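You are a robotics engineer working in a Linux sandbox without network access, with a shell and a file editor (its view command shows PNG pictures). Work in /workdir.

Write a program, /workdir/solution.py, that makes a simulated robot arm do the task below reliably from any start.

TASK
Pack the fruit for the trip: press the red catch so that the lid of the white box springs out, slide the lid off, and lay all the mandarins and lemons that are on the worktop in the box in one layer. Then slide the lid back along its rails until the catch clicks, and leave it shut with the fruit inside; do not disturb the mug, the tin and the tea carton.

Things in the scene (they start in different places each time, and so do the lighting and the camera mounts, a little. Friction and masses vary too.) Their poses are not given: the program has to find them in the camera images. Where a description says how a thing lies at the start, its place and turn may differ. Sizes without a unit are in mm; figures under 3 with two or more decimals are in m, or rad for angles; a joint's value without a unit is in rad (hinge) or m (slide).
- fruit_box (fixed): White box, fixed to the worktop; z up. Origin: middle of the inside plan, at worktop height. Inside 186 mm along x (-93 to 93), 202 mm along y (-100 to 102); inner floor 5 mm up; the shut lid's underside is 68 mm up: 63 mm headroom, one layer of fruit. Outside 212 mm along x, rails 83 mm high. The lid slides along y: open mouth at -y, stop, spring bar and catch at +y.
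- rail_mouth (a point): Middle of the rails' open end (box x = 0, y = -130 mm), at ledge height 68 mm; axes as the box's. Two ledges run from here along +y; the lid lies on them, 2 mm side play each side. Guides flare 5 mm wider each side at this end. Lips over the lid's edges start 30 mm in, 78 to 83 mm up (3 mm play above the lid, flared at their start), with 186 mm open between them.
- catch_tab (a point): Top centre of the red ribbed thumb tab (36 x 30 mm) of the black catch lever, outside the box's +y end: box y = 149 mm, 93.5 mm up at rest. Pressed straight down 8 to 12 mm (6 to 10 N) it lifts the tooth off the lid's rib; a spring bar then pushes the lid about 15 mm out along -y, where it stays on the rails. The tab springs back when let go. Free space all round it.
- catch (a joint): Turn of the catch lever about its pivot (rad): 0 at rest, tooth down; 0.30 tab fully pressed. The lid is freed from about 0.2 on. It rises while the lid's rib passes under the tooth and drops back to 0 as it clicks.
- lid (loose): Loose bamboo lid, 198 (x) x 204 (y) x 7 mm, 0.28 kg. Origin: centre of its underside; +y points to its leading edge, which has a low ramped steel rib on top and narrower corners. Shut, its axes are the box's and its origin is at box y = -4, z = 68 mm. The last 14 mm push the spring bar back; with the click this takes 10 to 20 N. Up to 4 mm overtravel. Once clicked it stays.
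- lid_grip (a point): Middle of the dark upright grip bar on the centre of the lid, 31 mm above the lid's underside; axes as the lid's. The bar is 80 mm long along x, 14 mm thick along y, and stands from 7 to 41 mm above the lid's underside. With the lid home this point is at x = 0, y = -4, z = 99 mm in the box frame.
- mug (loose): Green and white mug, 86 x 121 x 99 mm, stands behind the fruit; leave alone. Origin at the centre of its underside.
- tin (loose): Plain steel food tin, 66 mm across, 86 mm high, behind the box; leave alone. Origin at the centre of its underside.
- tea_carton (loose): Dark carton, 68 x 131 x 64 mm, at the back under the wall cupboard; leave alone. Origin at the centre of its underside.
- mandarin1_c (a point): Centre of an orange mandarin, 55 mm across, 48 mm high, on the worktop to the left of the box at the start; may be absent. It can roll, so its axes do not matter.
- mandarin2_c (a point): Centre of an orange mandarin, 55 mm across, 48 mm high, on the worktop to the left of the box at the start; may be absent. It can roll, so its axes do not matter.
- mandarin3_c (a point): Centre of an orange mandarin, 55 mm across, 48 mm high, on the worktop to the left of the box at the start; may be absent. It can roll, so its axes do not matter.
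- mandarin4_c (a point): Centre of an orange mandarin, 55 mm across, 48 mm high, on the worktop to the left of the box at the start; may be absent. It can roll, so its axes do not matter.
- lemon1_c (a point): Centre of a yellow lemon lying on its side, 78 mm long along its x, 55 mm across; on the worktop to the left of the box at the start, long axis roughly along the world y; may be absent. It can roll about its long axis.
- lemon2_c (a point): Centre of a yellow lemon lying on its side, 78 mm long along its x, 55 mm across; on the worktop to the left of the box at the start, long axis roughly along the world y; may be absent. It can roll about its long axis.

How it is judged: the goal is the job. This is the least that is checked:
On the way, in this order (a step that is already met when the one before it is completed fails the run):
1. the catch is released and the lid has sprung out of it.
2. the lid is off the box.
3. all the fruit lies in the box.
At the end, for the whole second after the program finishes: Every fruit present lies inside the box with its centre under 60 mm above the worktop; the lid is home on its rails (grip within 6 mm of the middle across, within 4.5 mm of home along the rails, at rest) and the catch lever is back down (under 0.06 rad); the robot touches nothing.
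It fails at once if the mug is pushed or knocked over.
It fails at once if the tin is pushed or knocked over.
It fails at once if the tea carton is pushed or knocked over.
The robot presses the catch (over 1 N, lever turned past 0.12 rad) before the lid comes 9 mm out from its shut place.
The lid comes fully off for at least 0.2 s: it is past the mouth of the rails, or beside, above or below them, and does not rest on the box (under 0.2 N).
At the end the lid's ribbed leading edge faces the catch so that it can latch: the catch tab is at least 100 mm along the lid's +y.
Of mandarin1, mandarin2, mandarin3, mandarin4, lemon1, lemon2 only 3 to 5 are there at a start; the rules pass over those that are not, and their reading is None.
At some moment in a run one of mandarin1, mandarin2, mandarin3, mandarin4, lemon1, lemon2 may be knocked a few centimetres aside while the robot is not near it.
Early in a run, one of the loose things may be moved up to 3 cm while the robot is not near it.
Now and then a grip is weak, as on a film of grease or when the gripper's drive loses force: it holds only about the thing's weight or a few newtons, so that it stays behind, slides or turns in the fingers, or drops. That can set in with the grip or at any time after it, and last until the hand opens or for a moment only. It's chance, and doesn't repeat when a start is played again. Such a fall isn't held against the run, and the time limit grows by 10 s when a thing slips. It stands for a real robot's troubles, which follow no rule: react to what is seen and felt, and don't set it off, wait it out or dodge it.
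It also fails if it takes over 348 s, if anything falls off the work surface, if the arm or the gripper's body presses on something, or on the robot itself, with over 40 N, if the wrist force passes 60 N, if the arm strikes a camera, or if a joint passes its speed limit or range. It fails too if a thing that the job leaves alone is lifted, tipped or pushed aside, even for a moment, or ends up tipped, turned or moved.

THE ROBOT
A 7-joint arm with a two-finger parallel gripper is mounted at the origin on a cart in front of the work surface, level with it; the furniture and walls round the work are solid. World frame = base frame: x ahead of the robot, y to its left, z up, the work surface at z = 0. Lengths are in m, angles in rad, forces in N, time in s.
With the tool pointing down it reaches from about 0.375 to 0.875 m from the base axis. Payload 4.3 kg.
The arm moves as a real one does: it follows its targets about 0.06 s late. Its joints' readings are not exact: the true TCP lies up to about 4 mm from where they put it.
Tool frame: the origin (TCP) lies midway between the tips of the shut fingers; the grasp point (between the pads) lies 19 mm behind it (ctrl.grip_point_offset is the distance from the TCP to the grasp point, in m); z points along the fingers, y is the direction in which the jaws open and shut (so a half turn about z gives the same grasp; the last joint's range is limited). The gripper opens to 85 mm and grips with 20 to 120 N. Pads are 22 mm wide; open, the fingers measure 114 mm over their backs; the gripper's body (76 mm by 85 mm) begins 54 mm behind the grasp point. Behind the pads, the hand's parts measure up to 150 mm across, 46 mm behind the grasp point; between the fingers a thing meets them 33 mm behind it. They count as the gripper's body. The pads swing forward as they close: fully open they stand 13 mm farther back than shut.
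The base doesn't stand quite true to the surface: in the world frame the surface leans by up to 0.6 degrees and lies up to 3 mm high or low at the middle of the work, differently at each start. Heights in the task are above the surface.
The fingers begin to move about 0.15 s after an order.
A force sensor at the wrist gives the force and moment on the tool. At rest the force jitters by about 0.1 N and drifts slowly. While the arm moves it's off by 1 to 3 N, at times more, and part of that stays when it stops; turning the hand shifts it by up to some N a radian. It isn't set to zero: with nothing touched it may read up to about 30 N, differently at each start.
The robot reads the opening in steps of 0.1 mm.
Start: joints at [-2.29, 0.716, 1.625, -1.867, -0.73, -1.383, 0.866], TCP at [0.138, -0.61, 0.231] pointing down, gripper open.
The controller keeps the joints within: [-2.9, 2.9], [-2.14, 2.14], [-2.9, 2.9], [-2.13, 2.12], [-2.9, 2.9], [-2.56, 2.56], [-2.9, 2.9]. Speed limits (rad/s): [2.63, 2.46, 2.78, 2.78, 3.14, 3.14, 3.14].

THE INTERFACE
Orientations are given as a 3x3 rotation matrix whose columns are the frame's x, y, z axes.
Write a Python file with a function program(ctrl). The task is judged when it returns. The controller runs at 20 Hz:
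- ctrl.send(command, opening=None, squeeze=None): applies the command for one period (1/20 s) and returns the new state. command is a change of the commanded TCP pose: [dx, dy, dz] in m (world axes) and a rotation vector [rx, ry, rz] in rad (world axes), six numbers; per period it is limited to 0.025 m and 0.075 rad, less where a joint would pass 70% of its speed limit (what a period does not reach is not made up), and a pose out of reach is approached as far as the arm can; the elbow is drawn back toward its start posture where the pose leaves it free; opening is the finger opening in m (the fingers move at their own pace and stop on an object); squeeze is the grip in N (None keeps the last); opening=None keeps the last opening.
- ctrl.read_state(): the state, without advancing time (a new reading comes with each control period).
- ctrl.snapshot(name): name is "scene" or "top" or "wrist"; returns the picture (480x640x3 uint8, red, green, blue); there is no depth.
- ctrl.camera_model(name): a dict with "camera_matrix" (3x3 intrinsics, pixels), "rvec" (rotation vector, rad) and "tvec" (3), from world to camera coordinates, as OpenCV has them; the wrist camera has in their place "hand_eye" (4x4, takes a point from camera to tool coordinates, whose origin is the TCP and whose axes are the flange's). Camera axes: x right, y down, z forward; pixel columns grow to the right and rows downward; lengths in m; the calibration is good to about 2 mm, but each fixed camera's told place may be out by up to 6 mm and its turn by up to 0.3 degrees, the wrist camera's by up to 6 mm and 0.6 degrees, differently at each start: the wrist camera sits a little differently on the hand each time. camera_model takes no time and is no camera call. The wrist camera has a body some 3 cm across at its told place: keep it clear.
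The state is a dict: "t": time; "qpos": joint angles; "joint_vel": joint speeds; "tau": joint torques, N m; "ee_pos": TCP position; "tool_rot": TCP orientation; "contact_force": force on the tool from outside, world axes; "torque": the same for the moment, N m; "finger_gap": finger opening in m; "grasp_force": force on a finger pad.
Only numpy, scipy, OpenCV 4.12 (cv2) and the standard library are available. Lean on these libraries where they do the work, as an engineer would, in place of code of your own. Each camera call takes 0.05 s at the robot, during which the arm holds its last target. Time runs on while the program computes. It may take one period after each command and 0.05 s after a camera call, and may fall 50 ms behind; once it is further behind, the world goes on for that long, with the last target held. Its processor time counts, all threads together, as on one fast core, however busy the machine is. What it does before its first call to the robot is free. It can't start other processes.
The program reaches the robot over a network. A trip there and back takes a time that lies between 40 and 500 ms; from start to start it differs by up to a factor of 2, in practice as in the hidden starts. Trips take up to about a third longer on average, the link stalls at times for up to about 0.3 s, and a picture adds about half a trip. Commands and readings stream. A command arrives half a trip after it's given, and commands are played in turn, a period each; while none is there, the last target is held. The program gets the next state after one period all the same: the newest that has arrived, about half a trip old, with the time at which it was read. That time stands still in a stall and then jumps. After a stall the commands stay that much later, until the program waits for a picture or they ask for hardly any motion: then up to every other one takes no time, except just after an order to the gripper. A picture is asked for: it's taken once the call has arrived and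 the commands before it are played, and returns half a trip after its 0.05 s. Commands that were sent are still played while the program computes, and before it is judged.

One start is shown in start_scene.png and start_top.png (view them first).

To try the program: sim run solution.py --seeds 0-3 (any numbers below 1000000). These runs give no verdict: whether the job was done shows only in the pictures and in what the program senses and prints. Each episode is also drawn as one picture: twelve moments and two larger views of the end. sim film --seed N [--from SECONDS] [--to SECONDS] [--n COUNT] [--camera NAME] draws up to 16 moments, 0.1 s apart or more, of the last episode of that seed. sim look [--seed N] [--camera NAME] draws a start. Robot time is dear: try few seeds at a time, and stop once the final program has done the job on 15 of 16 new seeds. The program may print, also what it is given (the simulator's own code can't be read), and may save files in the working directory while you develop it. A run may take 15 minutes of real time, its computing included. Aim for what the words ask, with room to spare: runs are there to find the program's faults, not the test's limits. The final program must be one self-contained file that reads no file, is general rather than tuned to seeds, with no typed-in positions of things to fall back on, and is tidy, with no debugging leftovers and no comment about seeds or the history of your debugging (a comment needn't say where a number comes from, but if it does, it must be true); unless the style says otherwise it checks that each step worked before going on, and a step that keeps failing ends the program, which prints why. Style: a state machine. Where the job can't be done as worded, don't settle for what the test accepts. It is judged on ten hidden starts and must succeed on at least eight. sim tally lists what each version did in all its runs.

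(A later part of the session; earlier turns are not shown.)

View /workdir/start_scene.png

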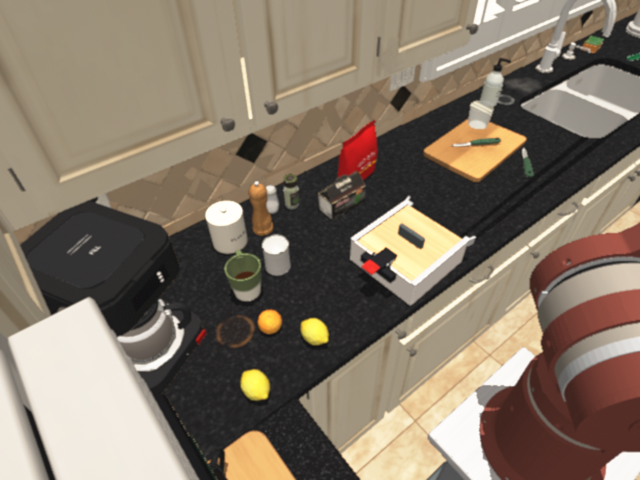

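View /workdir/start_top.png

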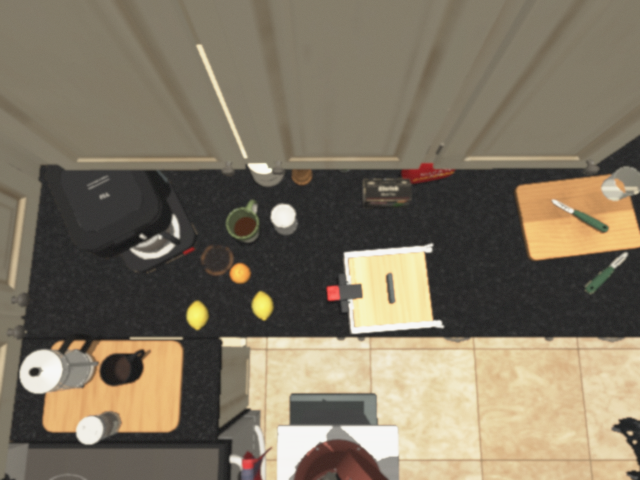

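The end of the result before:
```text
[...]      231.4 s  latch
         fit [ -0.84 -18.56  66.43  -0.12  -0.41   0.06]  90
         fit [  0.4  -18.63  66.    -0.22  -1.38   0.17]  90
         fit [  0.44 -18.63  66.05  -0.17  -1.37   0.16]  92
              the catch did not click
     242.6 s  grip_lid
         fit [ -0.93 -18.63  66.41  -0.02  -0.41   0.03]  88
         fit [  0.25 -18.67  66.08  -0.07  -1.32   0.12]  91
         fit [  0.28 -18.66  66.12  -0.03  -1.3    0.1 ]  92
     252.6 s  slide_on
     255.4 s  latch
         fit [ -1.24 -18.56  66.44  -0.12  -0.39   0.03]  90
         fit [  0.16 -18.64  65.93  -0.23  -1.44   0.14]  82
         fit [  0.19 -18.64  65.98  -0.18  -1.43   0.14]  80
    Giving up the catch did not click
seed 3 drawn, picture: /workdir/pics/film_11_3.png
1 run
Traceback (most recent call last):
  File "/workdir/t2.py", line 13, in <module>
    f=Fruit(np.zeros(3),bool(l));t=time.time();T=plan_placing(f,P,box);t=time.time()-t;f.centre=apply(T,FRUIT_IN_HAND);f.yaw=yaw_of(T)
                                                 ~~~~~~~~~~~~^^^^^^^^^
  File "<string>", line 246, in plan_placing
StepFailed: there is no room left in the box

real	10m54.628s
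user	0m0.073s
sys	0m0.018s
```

```bash
cd /workdir; cat > lib.py <<'E'
import pickle,sys,glob,time
exec(open('solution.py').read())
np.set_printoptions(suppress=True,linewidth=220,precision=2)
six=lambda T:np.r_[T[:3,3]*1e3,np.degrees(rotvec_of(T))]
def load(k):
    d=pickle.load(open('d/r_%s.pkl'%k,'rb'))
    d['V']=[(s[0],s[1],View(cv2.imdecode(s[2],1),*s[3:])) for s in d['shots']];return d
def trace(d,a,b,n=2):
    B=inverse(d['box'])
    for T,s,bias in [l for l in d['log'] if a<=l[1]['t']<=b][::n]:
        print('%.2f'%s['t'],(apply(B,T[:3,3])*1e3).round(1),(apply(B,s['ee_pos'])*1e3).round(1),(B[:3,:3]@(s['contact_force']-bias)).round(1),s['torque'],round(s['finger_gap']*1e3,1),round(s['grasp_force']))
def sheet(d,a=0,b=999,cols=4,k=.75,names=('wrist',),out='a.png'):
    I=[]
    for t,n,v in d['V']:
        if a<=t<=b and n in names: i=cv2.resize(v.image,None,fx=k,fy=k,interpolation=cv2.INTER_AREA);cv2.putText(i,'%.1f'%t,(5,18),0,.6,(0,255,0));I.append(i)
    while len(I)%cols:I.append(I[0]*0)
    cv2.imwrite(out,np.vstack([np.hstack(I[i:i+cols]) for i in range(0,len(I),cols)])[...,::-1])
def peaks(d,th=12):
    L=d['log'];t=np.array([l[1]['t'] for l in L]);F=np.array([l[1]['contact_force']-l[2] for l in L]);lab,n=ndimage.label(ndimage.maximum_filter1d(norm(F),15)>th)
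    for i in range(1,n+1): j=np.argmax(norm(F)*(lab==i));print('  force t=%.1f'%t[j],F[j].round(1))
    V=np.abs([l[1]['joint_vel'] for l in L]);Q=np.array([l[1]['qpos'] for l in L]);print('  vmax',V.max(0),'at',t[V.max(1).argmax()].round(1),'q',Q.min(0),Q.max(0))
E
python3 -c "
exec(open('lib.py').read())
d=load(535414);peaks(d);trace(d,24,37,6);print();trace(d,166,180,12);trace(d,180,190,3);sheet(d,0,195,5,.6)"
```

View /workdir/a.png

```text
  force t=25.5 [-2.9 -1.8 18. ]
  force t=45.4 [-4.3  3.5 19.1]
  force t=60.1 [-4.  -3.4 33.5]
  force t=70.1 [-1.3  4.8 35.9]
  force t=86.4 [-3.8 -1.1 30.3]
  force t=100.0 [-1.9  3.4 33.8]
  force t=130.1 [-5.7 -1.  39.6]
  force t=160.3 [-5.7 -1.  28.8]
  force t=200.4 [-6.3 -1.7 27.9]
  force t=226.1 [-1.4 -3.6 14. ]
  force t=250.0 [-1.3 -3.4 13.3]
  vmax [1.8  1.31 2.34 0.4  1.32 1.41 1.21] at 49.4 q [-2.29  0.19 -0.04 -2.12 -1.16 -1.38 -1.21] [ 0.52  1.09  1.79 -1.71  0.02 -0.43  1.83]
24.02 [ -1.4 -22.3  80.4] [ -2.4 -22.3  85.1] [ 1.1  1.1 -0.1] [0.01 0.03 0.  ] 45.0 0
24.32 [ -1.4 -22.3  80.4] [ -1.8 -21.6  79.2] [0.1 0.3 0.3] [0.01 0.   0.01] 45.0 0
24.60 [ -1.4 -22.3  80.4] [ -1.3 -22.3  80.6] [0.4 0.  0.4] [-0.01  0.01 -0.01] 45.0 0
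24.92 [ -1.4 -22.3  80.4] [ -1.3 -22.4  80.7] [0.3 0.1 0.2] [0.   0.02 0.01] 45.0 0
25.22 [ -1.4 -22.3  80.4] [ -1.  -22.1  80.9] [ 0.2  0.2 -0.1] [0.01 0.01 0.01] 45.0 0
25.52 [ -1.4 -22.3  80.4] [ -1.1 -22.7  80.9] [-0.8  1.   4.6] [ 0.06  0.14 -0.02] 13.4 31
25.82 [ -1.4 -22.3  81. ] [ -1.1 -22.7  80.9] [-0.6  1.   2.4] [ 0.07  0.11 -0.03] 13.4 31
26.12 [ -1.4 -22.3  82.4] [ -0.6 -22.6  82. ] [-0.5 -1.5 -5.3] [-0.69  0.1   0.01] 13.4 30
26.40 [ -1.4 -22.3  82.4] [ -0.9 -22.4  83. ] [ 0.6 -0.8 -5.1] [-0.4  -0.06 -0.06] 13.4 30
26.73 [ -1.4 -22.3  82.4] [ -1.5 -22.5  82.9] [ 0.7 -1.8 -5.3] [-0.59 -0.11 -0.08] 13.4 30
27.02 [ -1.4 -23.   82.3] [ -1.5 -22.5  82.9] [ 0.8 -1.4 -5.4] [-0.54 -0.12 -0.09] 13.4 30
27.32 [ -1.4 -26.4  82.3] [ -2.1 -22.9  82.9] [ 0.1 -0.5 -5.4] [-0.35 -0.03 -0.04] 13.4 30
27.61 [ -1.4 -31.8  82.3] [ -2.  -27.6  82.7] [ 0.7 -0.5 -4.5] [-0.24  0.05  0.01] 13.4 30
27.93 [ -1.4 -38.6  82.3] [ -1.9 -34.1  82.4] [ 0.4 -0.  -2.6] [-0.    0.02  0.  ] 13.4 30
28.20 [ -1.4 -47.5  82.3] [ -1.4 -40.4  82.7] [ 0.1 -0.3 -2.6] [-0.01  0.02  0.  ] 13.4 30
28.50 [ -1.4 -56.5  82.3] [ -1.6 -49.5  82.5] [ 0.1  0.4 -2.4] [-0.01  0.03  0.01] 13.4 30
28.82 [ -1.4 -65.5  82.3] [ -1.5 -59.   82.6] [-0.1  0.5 -2.7] [-0.01  0.03  0.  ] 13.4 30
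29.12 [ -1.4 -74.5  82.3] [ -1.4 -68.3  82.6] [-0.3  0.1 -2.1] [0.   0.03 0.01] 13.4 30
29.43 [ -1.4 -83.5  82.3] [ -1.3 -77.4  82.6] [ 0.3  0.4 -2.1] [0.01 0.03 0.01] 13.4 30
29.68 [ -1.4 -92.5  82.3] [ -1.4 -85.1  82.6] [ 0.3  0.2 -2.4] [-0.01  0.03  0.01] 13.4 30
30.02 [  -1.4 -101.5   82.3] [ -1.3 -95.4  82.7] [-0.1  0.4 -1.6] [ 0.    0.02 -0.  ] 13.4 30
30.30 [  -1.4 -110.5   82.3] [  -1.3 -103.7   82.6] [-0.3 -0.3 -2.4] [0.   0.03 0.01] 13.4 30
30.58 [  -1.4 -119.5   82.3] [  -1.3 -112.2   82.6] [ 0.1 -0.2 -2.2] [0.   0.04 0.  ] 13.4 30
30.89 [  -1.4 -128.5   82.3] [  -1.3 -121.4   82.7] [ 0.3 -0.1 -2.1] [-0.    0.03  0.  ] 13.4 30
31.23 [  -1.4 -137.5   82.3] [  -1.3 -131.4   82.6] [-0.   0.1 -2.3] [0.   0.03 0.  ] 13.4 30
31.51 [  -1.4 -146.5   82.3] [  -1.3 -139.9   82.6] [ 0.1  0.6 -2.5] [-0.    0.03 -0.  ] 13.4 30
31.82 [  -1.4 -155.5   82.3] [  -1.3 -149.4   82.6] [-0.2 -0.1 -2.7] [-0.    0.03  0.01] 13.4 30
32.08 [  -1.4 -164.5   82.3] [  -1.3 -157.2   82.6] [-0.3 -0.1 -2.6] [-0.01  0.03  0.  ] 13.4 30
32.42 [  -1.4 -173.5   82.3] [  -1.3 -167.2   82.6] [-0.1  0.  -1.7] [0.   0.04 0.  ] 13.4 30
32.72 [  -1.4 -182.5   82.3] [  -1.3 -176.2   82.6] [ 0.3  0.2 -1.9] [-0.01  0.03 -0.  ] 13.4 30
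33.02 [  -1.4 -191.5   82.3] [  -1.4 -185.2   82.6] [-0.4  0.3 -2.1] [0.   0.02 0.  ] 13.4 30
33.32 [  -1.4 -200.5   82.3] [  -1.3 -194.2   82.6] [ 0.  -0.6 -1.7] [-0.01  0.03  0.01] 13.4 30
33.62 [  -1.4 -209.5   82.3] [  -1.4 -203.2   82.6] [ 0.1  0.3 -2.5] [-0.01  0.03  0.  ] 13.4 30
33.92 [  -1.4 -218.5   82.3] [  -1.4 -212.4   82.6] [ 0.1 -0.  -2.6] [0.   0.02 0.01] 13.4 30
34.20 [  -1.4 -227.5   82.3] [  -1.3 -220.6   82.6] [ 0.3 -0.3 -2.2] [-0.01  0.03  0.01] 13.4 30
34.52 [  -1.4 -235.1   82.3] [  -1.3 -230.3   82.6] [ 0.4  0.3 -2.1] [-0.    0.04  0.  ] 13.4 30
34.82 [  -1.4 -240.5   82.3] [  -1.3 -237.1   82.6] [ 0.3  0.3 -2.1] [-0.01  0.03 -0.  ] 13.4 30
35.12 [  -1.4 -243.5   82.3] [  -1.3 -241.9   82.7] [-0.1  0.  -2. ] [-0.01  0.02  0.01] 13.4 30
35.41 [  -1.4 -244.    82.3] [  -1.3 -244.1   82.7] [-0.1  0.2 -2. ] [-0.02  0.03  0.  ] 13.4 30
35.72 [  -1.4 -244.    82.3] [  -0.7 -244.9   83.1] [ 0.3 -0.2 -1.9] [-0.01  0.02  0.  ] 13.4 30
35.98 [  -1.4 -244.    82.3] [  -0.3 -245.5   83.4] [ 0.   0.1 -2.2] [-0.01  0.03 -0.  ] 13.4 30
36.33 [  -1.4 -244.    82.3] [  -1.1 -244.5   82.8] [-0.2  0.3 -2.2] [-0.01  0.04  0.  ] 13.4 30
36.62 [  -1.4 -244.    82.3] [  -1.2 -244.4   82.7] [-0.3  0.3 -2.2] [-0.    0.02  0.01] 13.4 30
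36.88 [  -1.4 -244.    82.3] [  -1.3 -244.2   82.7] [-0.1 -0.  -2.2] [-0.01  0.01  0.01] 13.4 30

166.05 [   1.3 -219.5   84.4] [   1.5 -223.2   88.1] [-0.4 -0.8 -2.6] [-0.    0.02 -0.  ] 13.6 29
166.63 [   1.3 -212.7   84.4] [   2.1 -218.8   85.2] [-0.5 -0.7 -2.6] [-0.01  0.02  0.  ] 13.6 29
167.24 [   1.3 -196.3   84.4] [  -0.1 -207.7   83.1] [-0.5 -0.5 -2.6] [-0.02  0.03  0.  ] 13.6 29
167.86 [   1.3 -180.6   84.4] [   1.3 -189.4   84.4] [-3.  -3.4 -7.5] [-0.98  0.21  0.3 ] 13.6 30
168.45 [   1.2 -174.5   84.1] [   1.1 -179.1   84.2] [-5.  -3.3 -9. ] [-1.19  0.33  0.34] 13.6 30
168.97 [   1.1 -168.3   83.9] [   1.  -173.9   84. ] [-4.5 -3.1 -9.2] [-1.08  0.25  0.29] 13.6 30
169.66 [   1.  -162.2   83.7] [   1.  -167.    83.8] [-4.2 -3.1 -8.8] [-1.03  0.25  0.28] 13.6 29
170.15 [   0.9 -155.8   83.5] [   1.1 -161.8   83.7] [-4.5 -3.6 -9. ] [-0.97  0.27  0.24] 13.6 29
170.85 [   0.8 -149.    83.3] [   1.1 -154.3   83.5] [-4.  -3.  -8.2] [-0.82  0.22  0.19] 13.6 29
171.46 [   0.8 -141.6   83.1] [   1.1 -147.2   83.3] [-3.9 -2.4 -7.2] [-0.68  0.21  0.14] 13.6 29
172.06 [   0.8 -133.1   83. ] [   1.1 -139.4   83.2] [-3.  -2.3 -6.8] [-0.51  0.15  0.1 ] 13.6 29
172.65 [   0.8 -123.6   82.9] [   1.1 -130.3   83. ] [-1.6 -1.5 -5.7] [-0.33 -0.09  0.07] 13.6 29
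173.25 [   0.8 -112.4   82.8] [   1.  -120.1   83. ] [-0.9 -1.1 -4.7] [-0.18 -0.2   0.06] 13.6 30
173.86 [  0.8 -98.8  82.7] [   0.9 -107.5   82.8] [ 0.1 -0.8 -4.4] [-0.15 -0.16  0.05] 13.6 30
174.45 [  0.8 -84.1  82.7] [  1.  -93.6  82.8] [-0.4 -1.4 -3.5] [-0.11 -0.11  0.02] 13.6 30
175.06 [  0.8 -67.3  82.7] [  1.  -77.3  82.9] [-0.5 -1.1 -3.9] [-0.1  -0.11  0.03] 13.6 30
175.63 [  0.7 -57.5  82.6] [  1.5 -62.3  83.5] [-5.2 -3.2 -7.4] [-0.55  0.49 -0.17] 13.6 29
176.25 [  0.6 -48.8  82.5] [  1.6 -55.1  83. ] [-1.1 -0.8 -3.5] [-0.13  0.02 -0.  ] 13.6 30
176.85 [  0.6 -32.9  82.5] [  0.9 -43.3  82.5] [-0.4 -0.2 -2.5] [0.   0.01 0.01] 13.6 30
177.43 [  0.6 -22.9  82.5] [  0.8 -28.8  82.6] [-0.4 -0.5 -2.7] [-0.01  0.02  0.01] 13.6 30
178.05 [  0.6 -21.6  82.5] [  0.8 -23.2  82.5] [-0.3 -2.6 -5.6] [-0.66 -0.03  0.01] 13.6 30
178.66 [  0.6 -21.6  82.5] [  0.8 -23.2  82.5] [-0.3 -2.5 -5.7] [-0.66 -0.03  0.01] 13.6 30
179.26 [  0.6 -21.6  82.5] [  0.8 -23.1  82.5] [-0.2 -2.5 -5.6] [-0.66 -0.06 -0.01] 13.6 30
179.85 [  0.6 -21.5  82.4] [  0.8 -23.1  82.5] [-0.4 -2.5 -5.8] [-0.66 -0.05 -0.01] 13.6 30
180.00 [  0.6 -21.1  82.4] [  0.8 -23.2  82.5] [-0.3 -2.5 -5.7] [-0.65 -0.04 -0.01] 13.6 30
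180.16 [  0.6 -20.6  82.4] [  0.8 -23.2  82.5] [-0.5 -2.6 -5.8] [-0.68 -0.04 -0.01] 13.6 30
180.30 [  0.6 -20.2  82.4] [  1.1 -22.4  82.4] [-0.4 -2.4 -5.9] [-0.68 -0.02 -0.  ] 13.6 30
180.45 [  0.6 -19.8  82.4] [  0.8 -22.3  82.4] [-0.2 -2.4 -5.4] [-0.66 -0.09 -0.03] 13.6 30
180.60 [  0.6 -19.3  82.3] [  0.9 -21.8  82.6] [-0.8 -2.5 -5.4] [-0.67 -0.02  0.02] 13.6 30
180.76 [  0.6 -18.9  82.3] [  1.  -21.2  82.6] [-0.3 -2.5 -5.7] [-0.69 -0.02  0.  ] 13.6 30
180.91 [  0.6 -18.4  82.3] [  0.7 -20.7  82.3] [ 0.  -2.5 -5.5] [-0.66 -0.09 -0.02] 13.6 30
181.06 [  0.6 -18.   82.3] [  0.5 -20.2  82.3] [-0.3 -2.6 -5.1] [-0.68 -0.03  0.  ] 13.6 30
181.21 [  0.6 -17.5  82.3] [  0.5 -19.8  82.3] [-0.5 -2.8 -5.3] [-0.68 -0.01  0.  ] 13.6 30
181.35 [  0.6 -17.   82.2] [  0.6 -19.4  82.3] [-0.3 -2.9 -5.5] [-0.69 -0.02  0.01] 13.6 30
181.51 [  0.6 -16.6  82.2] [  0.6 -18.9  82.3] [-0.  -3.  -5.5] [-0.69 -0.03  0.  ] 13.6 30
181.65 [  0.6 -16.1  82.2] [  0.7 -18.4  82.3] [-0.6 -2.9 -5.5] [-0.69 -0.01  0.01] 13.6 30
181.80 [  0.6 -15.7  82.2] [  0.7 -18.   82.3] [-0.4 -2.6 -5.4] [-0.69 -0.02 -0.  ] 13.6 30
181.96 [  0.6 -15.2  82.2] [  0.7 -17.5  82.2] [-0.3 -2.6 -5.5] [-0.7  -0.02  0.01] 13.6 30
182.10 [  0.6 -14.8  82.1] [  0.8 -17.1  82.2] [-0.2 -2.6 -5.8] [-0.69 -0.03  0.01] 13.6 30
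182.24 [  0.6 -14.3  82.1] [  0.7 -16.9  82.2] [-0.4 -4.5 -5.4] [-1.03 -0.01 -0.04] 13.6 30
182.38 [  0.6 -13.8  82.1] [  0.7 -16.8  82.2] [ 0.3 -7.6 -4.5] [-1.59 -0.16 -0.07] 13.6 30
182.55 [  0.6 -13.3  82.1] [  0.6 -16.6  82.3] [ 0.4 -8.6 -4.5] [-1.74 -0.19 -0.07] 13.6 30
182.70 [  0.6 -12.7  82.1] [  0.7 -16.   82.3] [ 0.2 -8.8 -4. ] [-1.75 -0.16 -0.06] 13.6 30
182.83 [  0.6 -12.1  82.1] [  0.6 -15.6  82.3] [-0.2 -8.9 -4. ] [-1.77 -0.15 -0.05] 13.6 30
183.01 [  0.6 -11.4  82.1] [  0.6 -15.1  82.3] [-0.4 -7.7 -4.4] [-1.63 -0.08 -0.05] 13.6 30
183.14 [  0.6 -10.9  82.1] [  0.7 -14.3  82.2] [-0.8 -8.  -4.6] [-1.68 -0.03 -0.04] 13.6 30
183.30 [  0.6 -10.3  82. ] [  0.7 -13.7  82.3] [-1.4 -8.5 -4.5] [-1.69  0.03 -0.04] 13.6 30
183.46 [ 0.6 -9.8 82. ] [  0.7 -13.1  82.3] [-1.2 -8.7 -4.7] [-1.72  0.07 -0.03] 13.6 30
183.58 [ 0.6 -9.2 82. ] [  0.7 -12.7  82.3] [-1.3 -8.5 -4.4] [-1.73  0.1  -0.03] 13.6 30
183.75 [ 0.6 -8.6 82. ] [  0.7 -12.2  82.3] [-1.3 -8.3 -4.4] [-1.75  0.12 -0.02] 13.6 30
183.91 [ 0.6 -8.  82. ] [  0.7 -11.6  82.2] [-1.1 -8.6 -4.7] [-1.83  0.09 -0.03] 13.6 30
184.06 [ 0.6 -7.5 82. ] [  0.7 -11.1  82.2] [-1.6 -8.6 -4.7] [-1.85  0.11 -0.01] 13.6 30
184.20 [ 0.6 -7.  82. ] [  0.7 -10.6  82.3] [-1.6 -8.7 -4.6] [-1.88  0.12 -0.01] 13.6 30
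184.35 [ 0.6 -6.4 82. ] [  0.7 -10.1  82.3] [-1.7 -9.  -4.9] [-1.93  0.13 -0.01] 13.6 30
184.48 [ 0.6 -5.9 81.9] [ 0.7 -9.6 82.2] [-1.7 -9.4 -4.8] [-1.95  0.12 -0.  ] 13.6 30
184.64 [ 0.6 -5.4 81.9] [ 0.7 -9.1 82.3] [-1.6 -9.6 -4.6] [-1.99  0.12  0.  ] 13.6 30
184.81 [ 0.6 -4.9 81.9] [ 0.7 -8.5 82.2] [-1.6 -9.7 -4.8] [-2.03  0.11 -0.02] 13.6 30
184.93 [ 0.6 -4.3 81.9] [ 0.8 -8.1 82.2] [ -1.8 -10.1  -4.7] [-2.05  0.11 -0.  ] 13.6 30
185.10 [ 0.6 -3.8 81.9] [ 0.8 -7.6 82.2] [-1.6 -9.8 -4.7] [-2.06  0.13 -0.  ] 13.6 30
185.19 [ 0.6 -3.3 81.9] [ 0.8 -7.2 82.2] [-1.9 -9.4 -4.8] [-1.98  0.16 -0.  ] 13.6 30
185.41 [ 0.6 -2.8 81.9] [ 0.8 -6.5 82.2] [-1.9 -9.3 -4.8] [-1.98  0.14  0.01] 13.6 30
185.56 [ 0.6 -2.2 81.9] [ 0.8 -6.  82.2] [-1.9 -9.4 -4.4] [-2.01  0.16  0.01] 13.6 30
185.70 [ 0.6 -1.6 81.9] [ 0.8 -5.5 82.2] [-2.1 -9.6 -4.6] [-2.03  0.16  0.01] 13.6 30
185.82 [ 0.6 -1.1 81.8] [ 0.8 -5.1 82.2] [-2.5 -9.6 -4.4] [-2.05  0.16  0.  ] 13.6 30
185.99 [ 0.6 -1.1 81.8] [ 0.8 -4.6 82.2] [-2.2 -9.6 -4.6] [-2.07  0.17  0.02] 13.6 30
186.12 [ 0.6 -1.1 81.8] [ 0.8 -4.1 82.2] [-2.2 -9.7 -4.5] [-2.07  0.19  0.01] 13.6 30
186.31 [ 0.6 -1.1 81.8] [ 0.8 -4.  82.2] [-2.  -9.4 -4.9] [-2.04  0.15  0.02] 13.6 30
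186.45 [ 0.6 -1.1 81.8] [ 0.8 -3.9 82.2] [-2.  -9.4 -5. ] [-2.02  0.15  0.01] 13.6 30
186.61 [ 0.6 -1.1 81.8] [ 0.8 -4.  82.2] [-2.  -9.4 -4.9] [-2.03  0.15  0.01] 13.6 30
186.74 [ 0.6 -1.1 81.8] [ 0.8 -4.  82.2] [-1.9 -9.4 -4.8] [-2.03  0.15  0.01] 13.6 30
186.91 [ 0.6 -1.1 81.8] [ 0.8 -4.  82.2] [-2.  -9.3 -4.9] [-2.04  0.14  0.01] 13.6 30
187.06 [ 0.6 -1.1 81.8] [ 0.8 -4.  82.2] [-2.2 -9.3 -4.8] [-2.03  0.15  0.02] 13.6 30
187.20 [ 0.6 -1.1 81.8] [ 0.8 -4.  82.2] [-2.  -9.4 -4.9] [-2.03  0.15  0.02] 13.6 30
187.33 [ 0.6 -1.1 81.8] [ 0.8 -4.  82.2] [-1.9 -9.5 -4.9] [-2.03  0.15  0.  ] 13.6 30
187.50 [ 0.6 -1.1 81.8] [ 0.8 -4.  82.2] [-1.9 -9.4 -4.9] [-2.03  0.15  0.01] 13.6 30
187.65 [ 0.6 -1.1 81.8] [ 0.9 -4.  82.2] [-2.1 -9.4 -4.8] [-2.03  0.15  0.  ] 13.6 30
187.81 [ 0.6 -1.1 81.8] [ 0.8 -3.9 82.2] [-2.  -9.5 -4.9] [-2.04  0.15  0.01] 13.6 30
187.96 [ 0.6 -1.1 81.8] [ 0.9 -4.  82.2] [-2.  -9.5 -5. ] [-2.02  0.14  0.01] 13.6 30
188.11 [ 0.6 -2.2 81.8] [ 0.8 -4.  82.2] [-2.  -9.5 -4.9] [-2.03  0.16  0.01] 13.6 30
188.25 [ 0.6 -3.1 81.8] [ 0.9 -4.  82.2] [-1.7 -9.7 -5. ] [-2.03  0.1  -0.06] 13.6 30
188.38 [ 0.6 -3.1 81.8] [ 0.8 -4.  82.2] [-1.2 -9.6 -5.1] [-2.02  0.03 -0.16] 13.6 30
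188.54 [ 0.6 -3.1 81.8] [ 0.9 -4.  82.2] [-1.  -9.6 -5.1] [-2.02 -0.01 -0.18] 13.6 30
188.70 [ 0.6 -3.1 81.8] [ 0.9 -3.9 82.3] [ 1.3 -4.5 -6.4] [-0.97 -0.15 -0.06] 24.3 3
188.86 [ 0.6 -3.1 81.8] [ 0.8 -3.7 82.2] [-0.3 -0.6 -0.5] [0.01 0.   0.01] 44.8 0
188.98 [ 0.6 -3.1 81.8] [ 0.8 -3.7 82.2] [-0.1 -0.4 -0.5] [ 0.01 -0.    0.  ] 45.0 0
189.15 [ 0.6 -3.1 82.8] [ 0.7 -3.8 82.2] [-0.1 -0.4 -0.6] [0.01 0.   0.01] 45.0 0
189.28 [ 0.8 -3.1 92.4] [ 0.5 -4.5 82.2] [ 0.1 -0.2 -0.3] [0.01 0.   0.01] 45.0 0
189.45 [  1.   -3.  112.3] [-0.4 -4.4 82.2] [-0.1 -0.7 -0.6] [-0.01  0.   -0.  ] 45.0 0
189.61 [  1.3  -3.  134.8] [-2.5 -1.6 91.5] [ 0.1 -4.  -4.6] [-0.51 -0.03 -0.  ] 45.0 1
189.76 [  1.   -3.  150.1] [ -0.2  -2.  115.9] [-1.2 -0.7 -0.6] [ 0.01 -0.01  0.01] 45.0 0
189.88 [ -7.1  -3.2 156.6] [  1.4  -2.7 135.4] [-0.2 -0.5  0.1] [-0.   -0.01  0.01] 45.0 0
```

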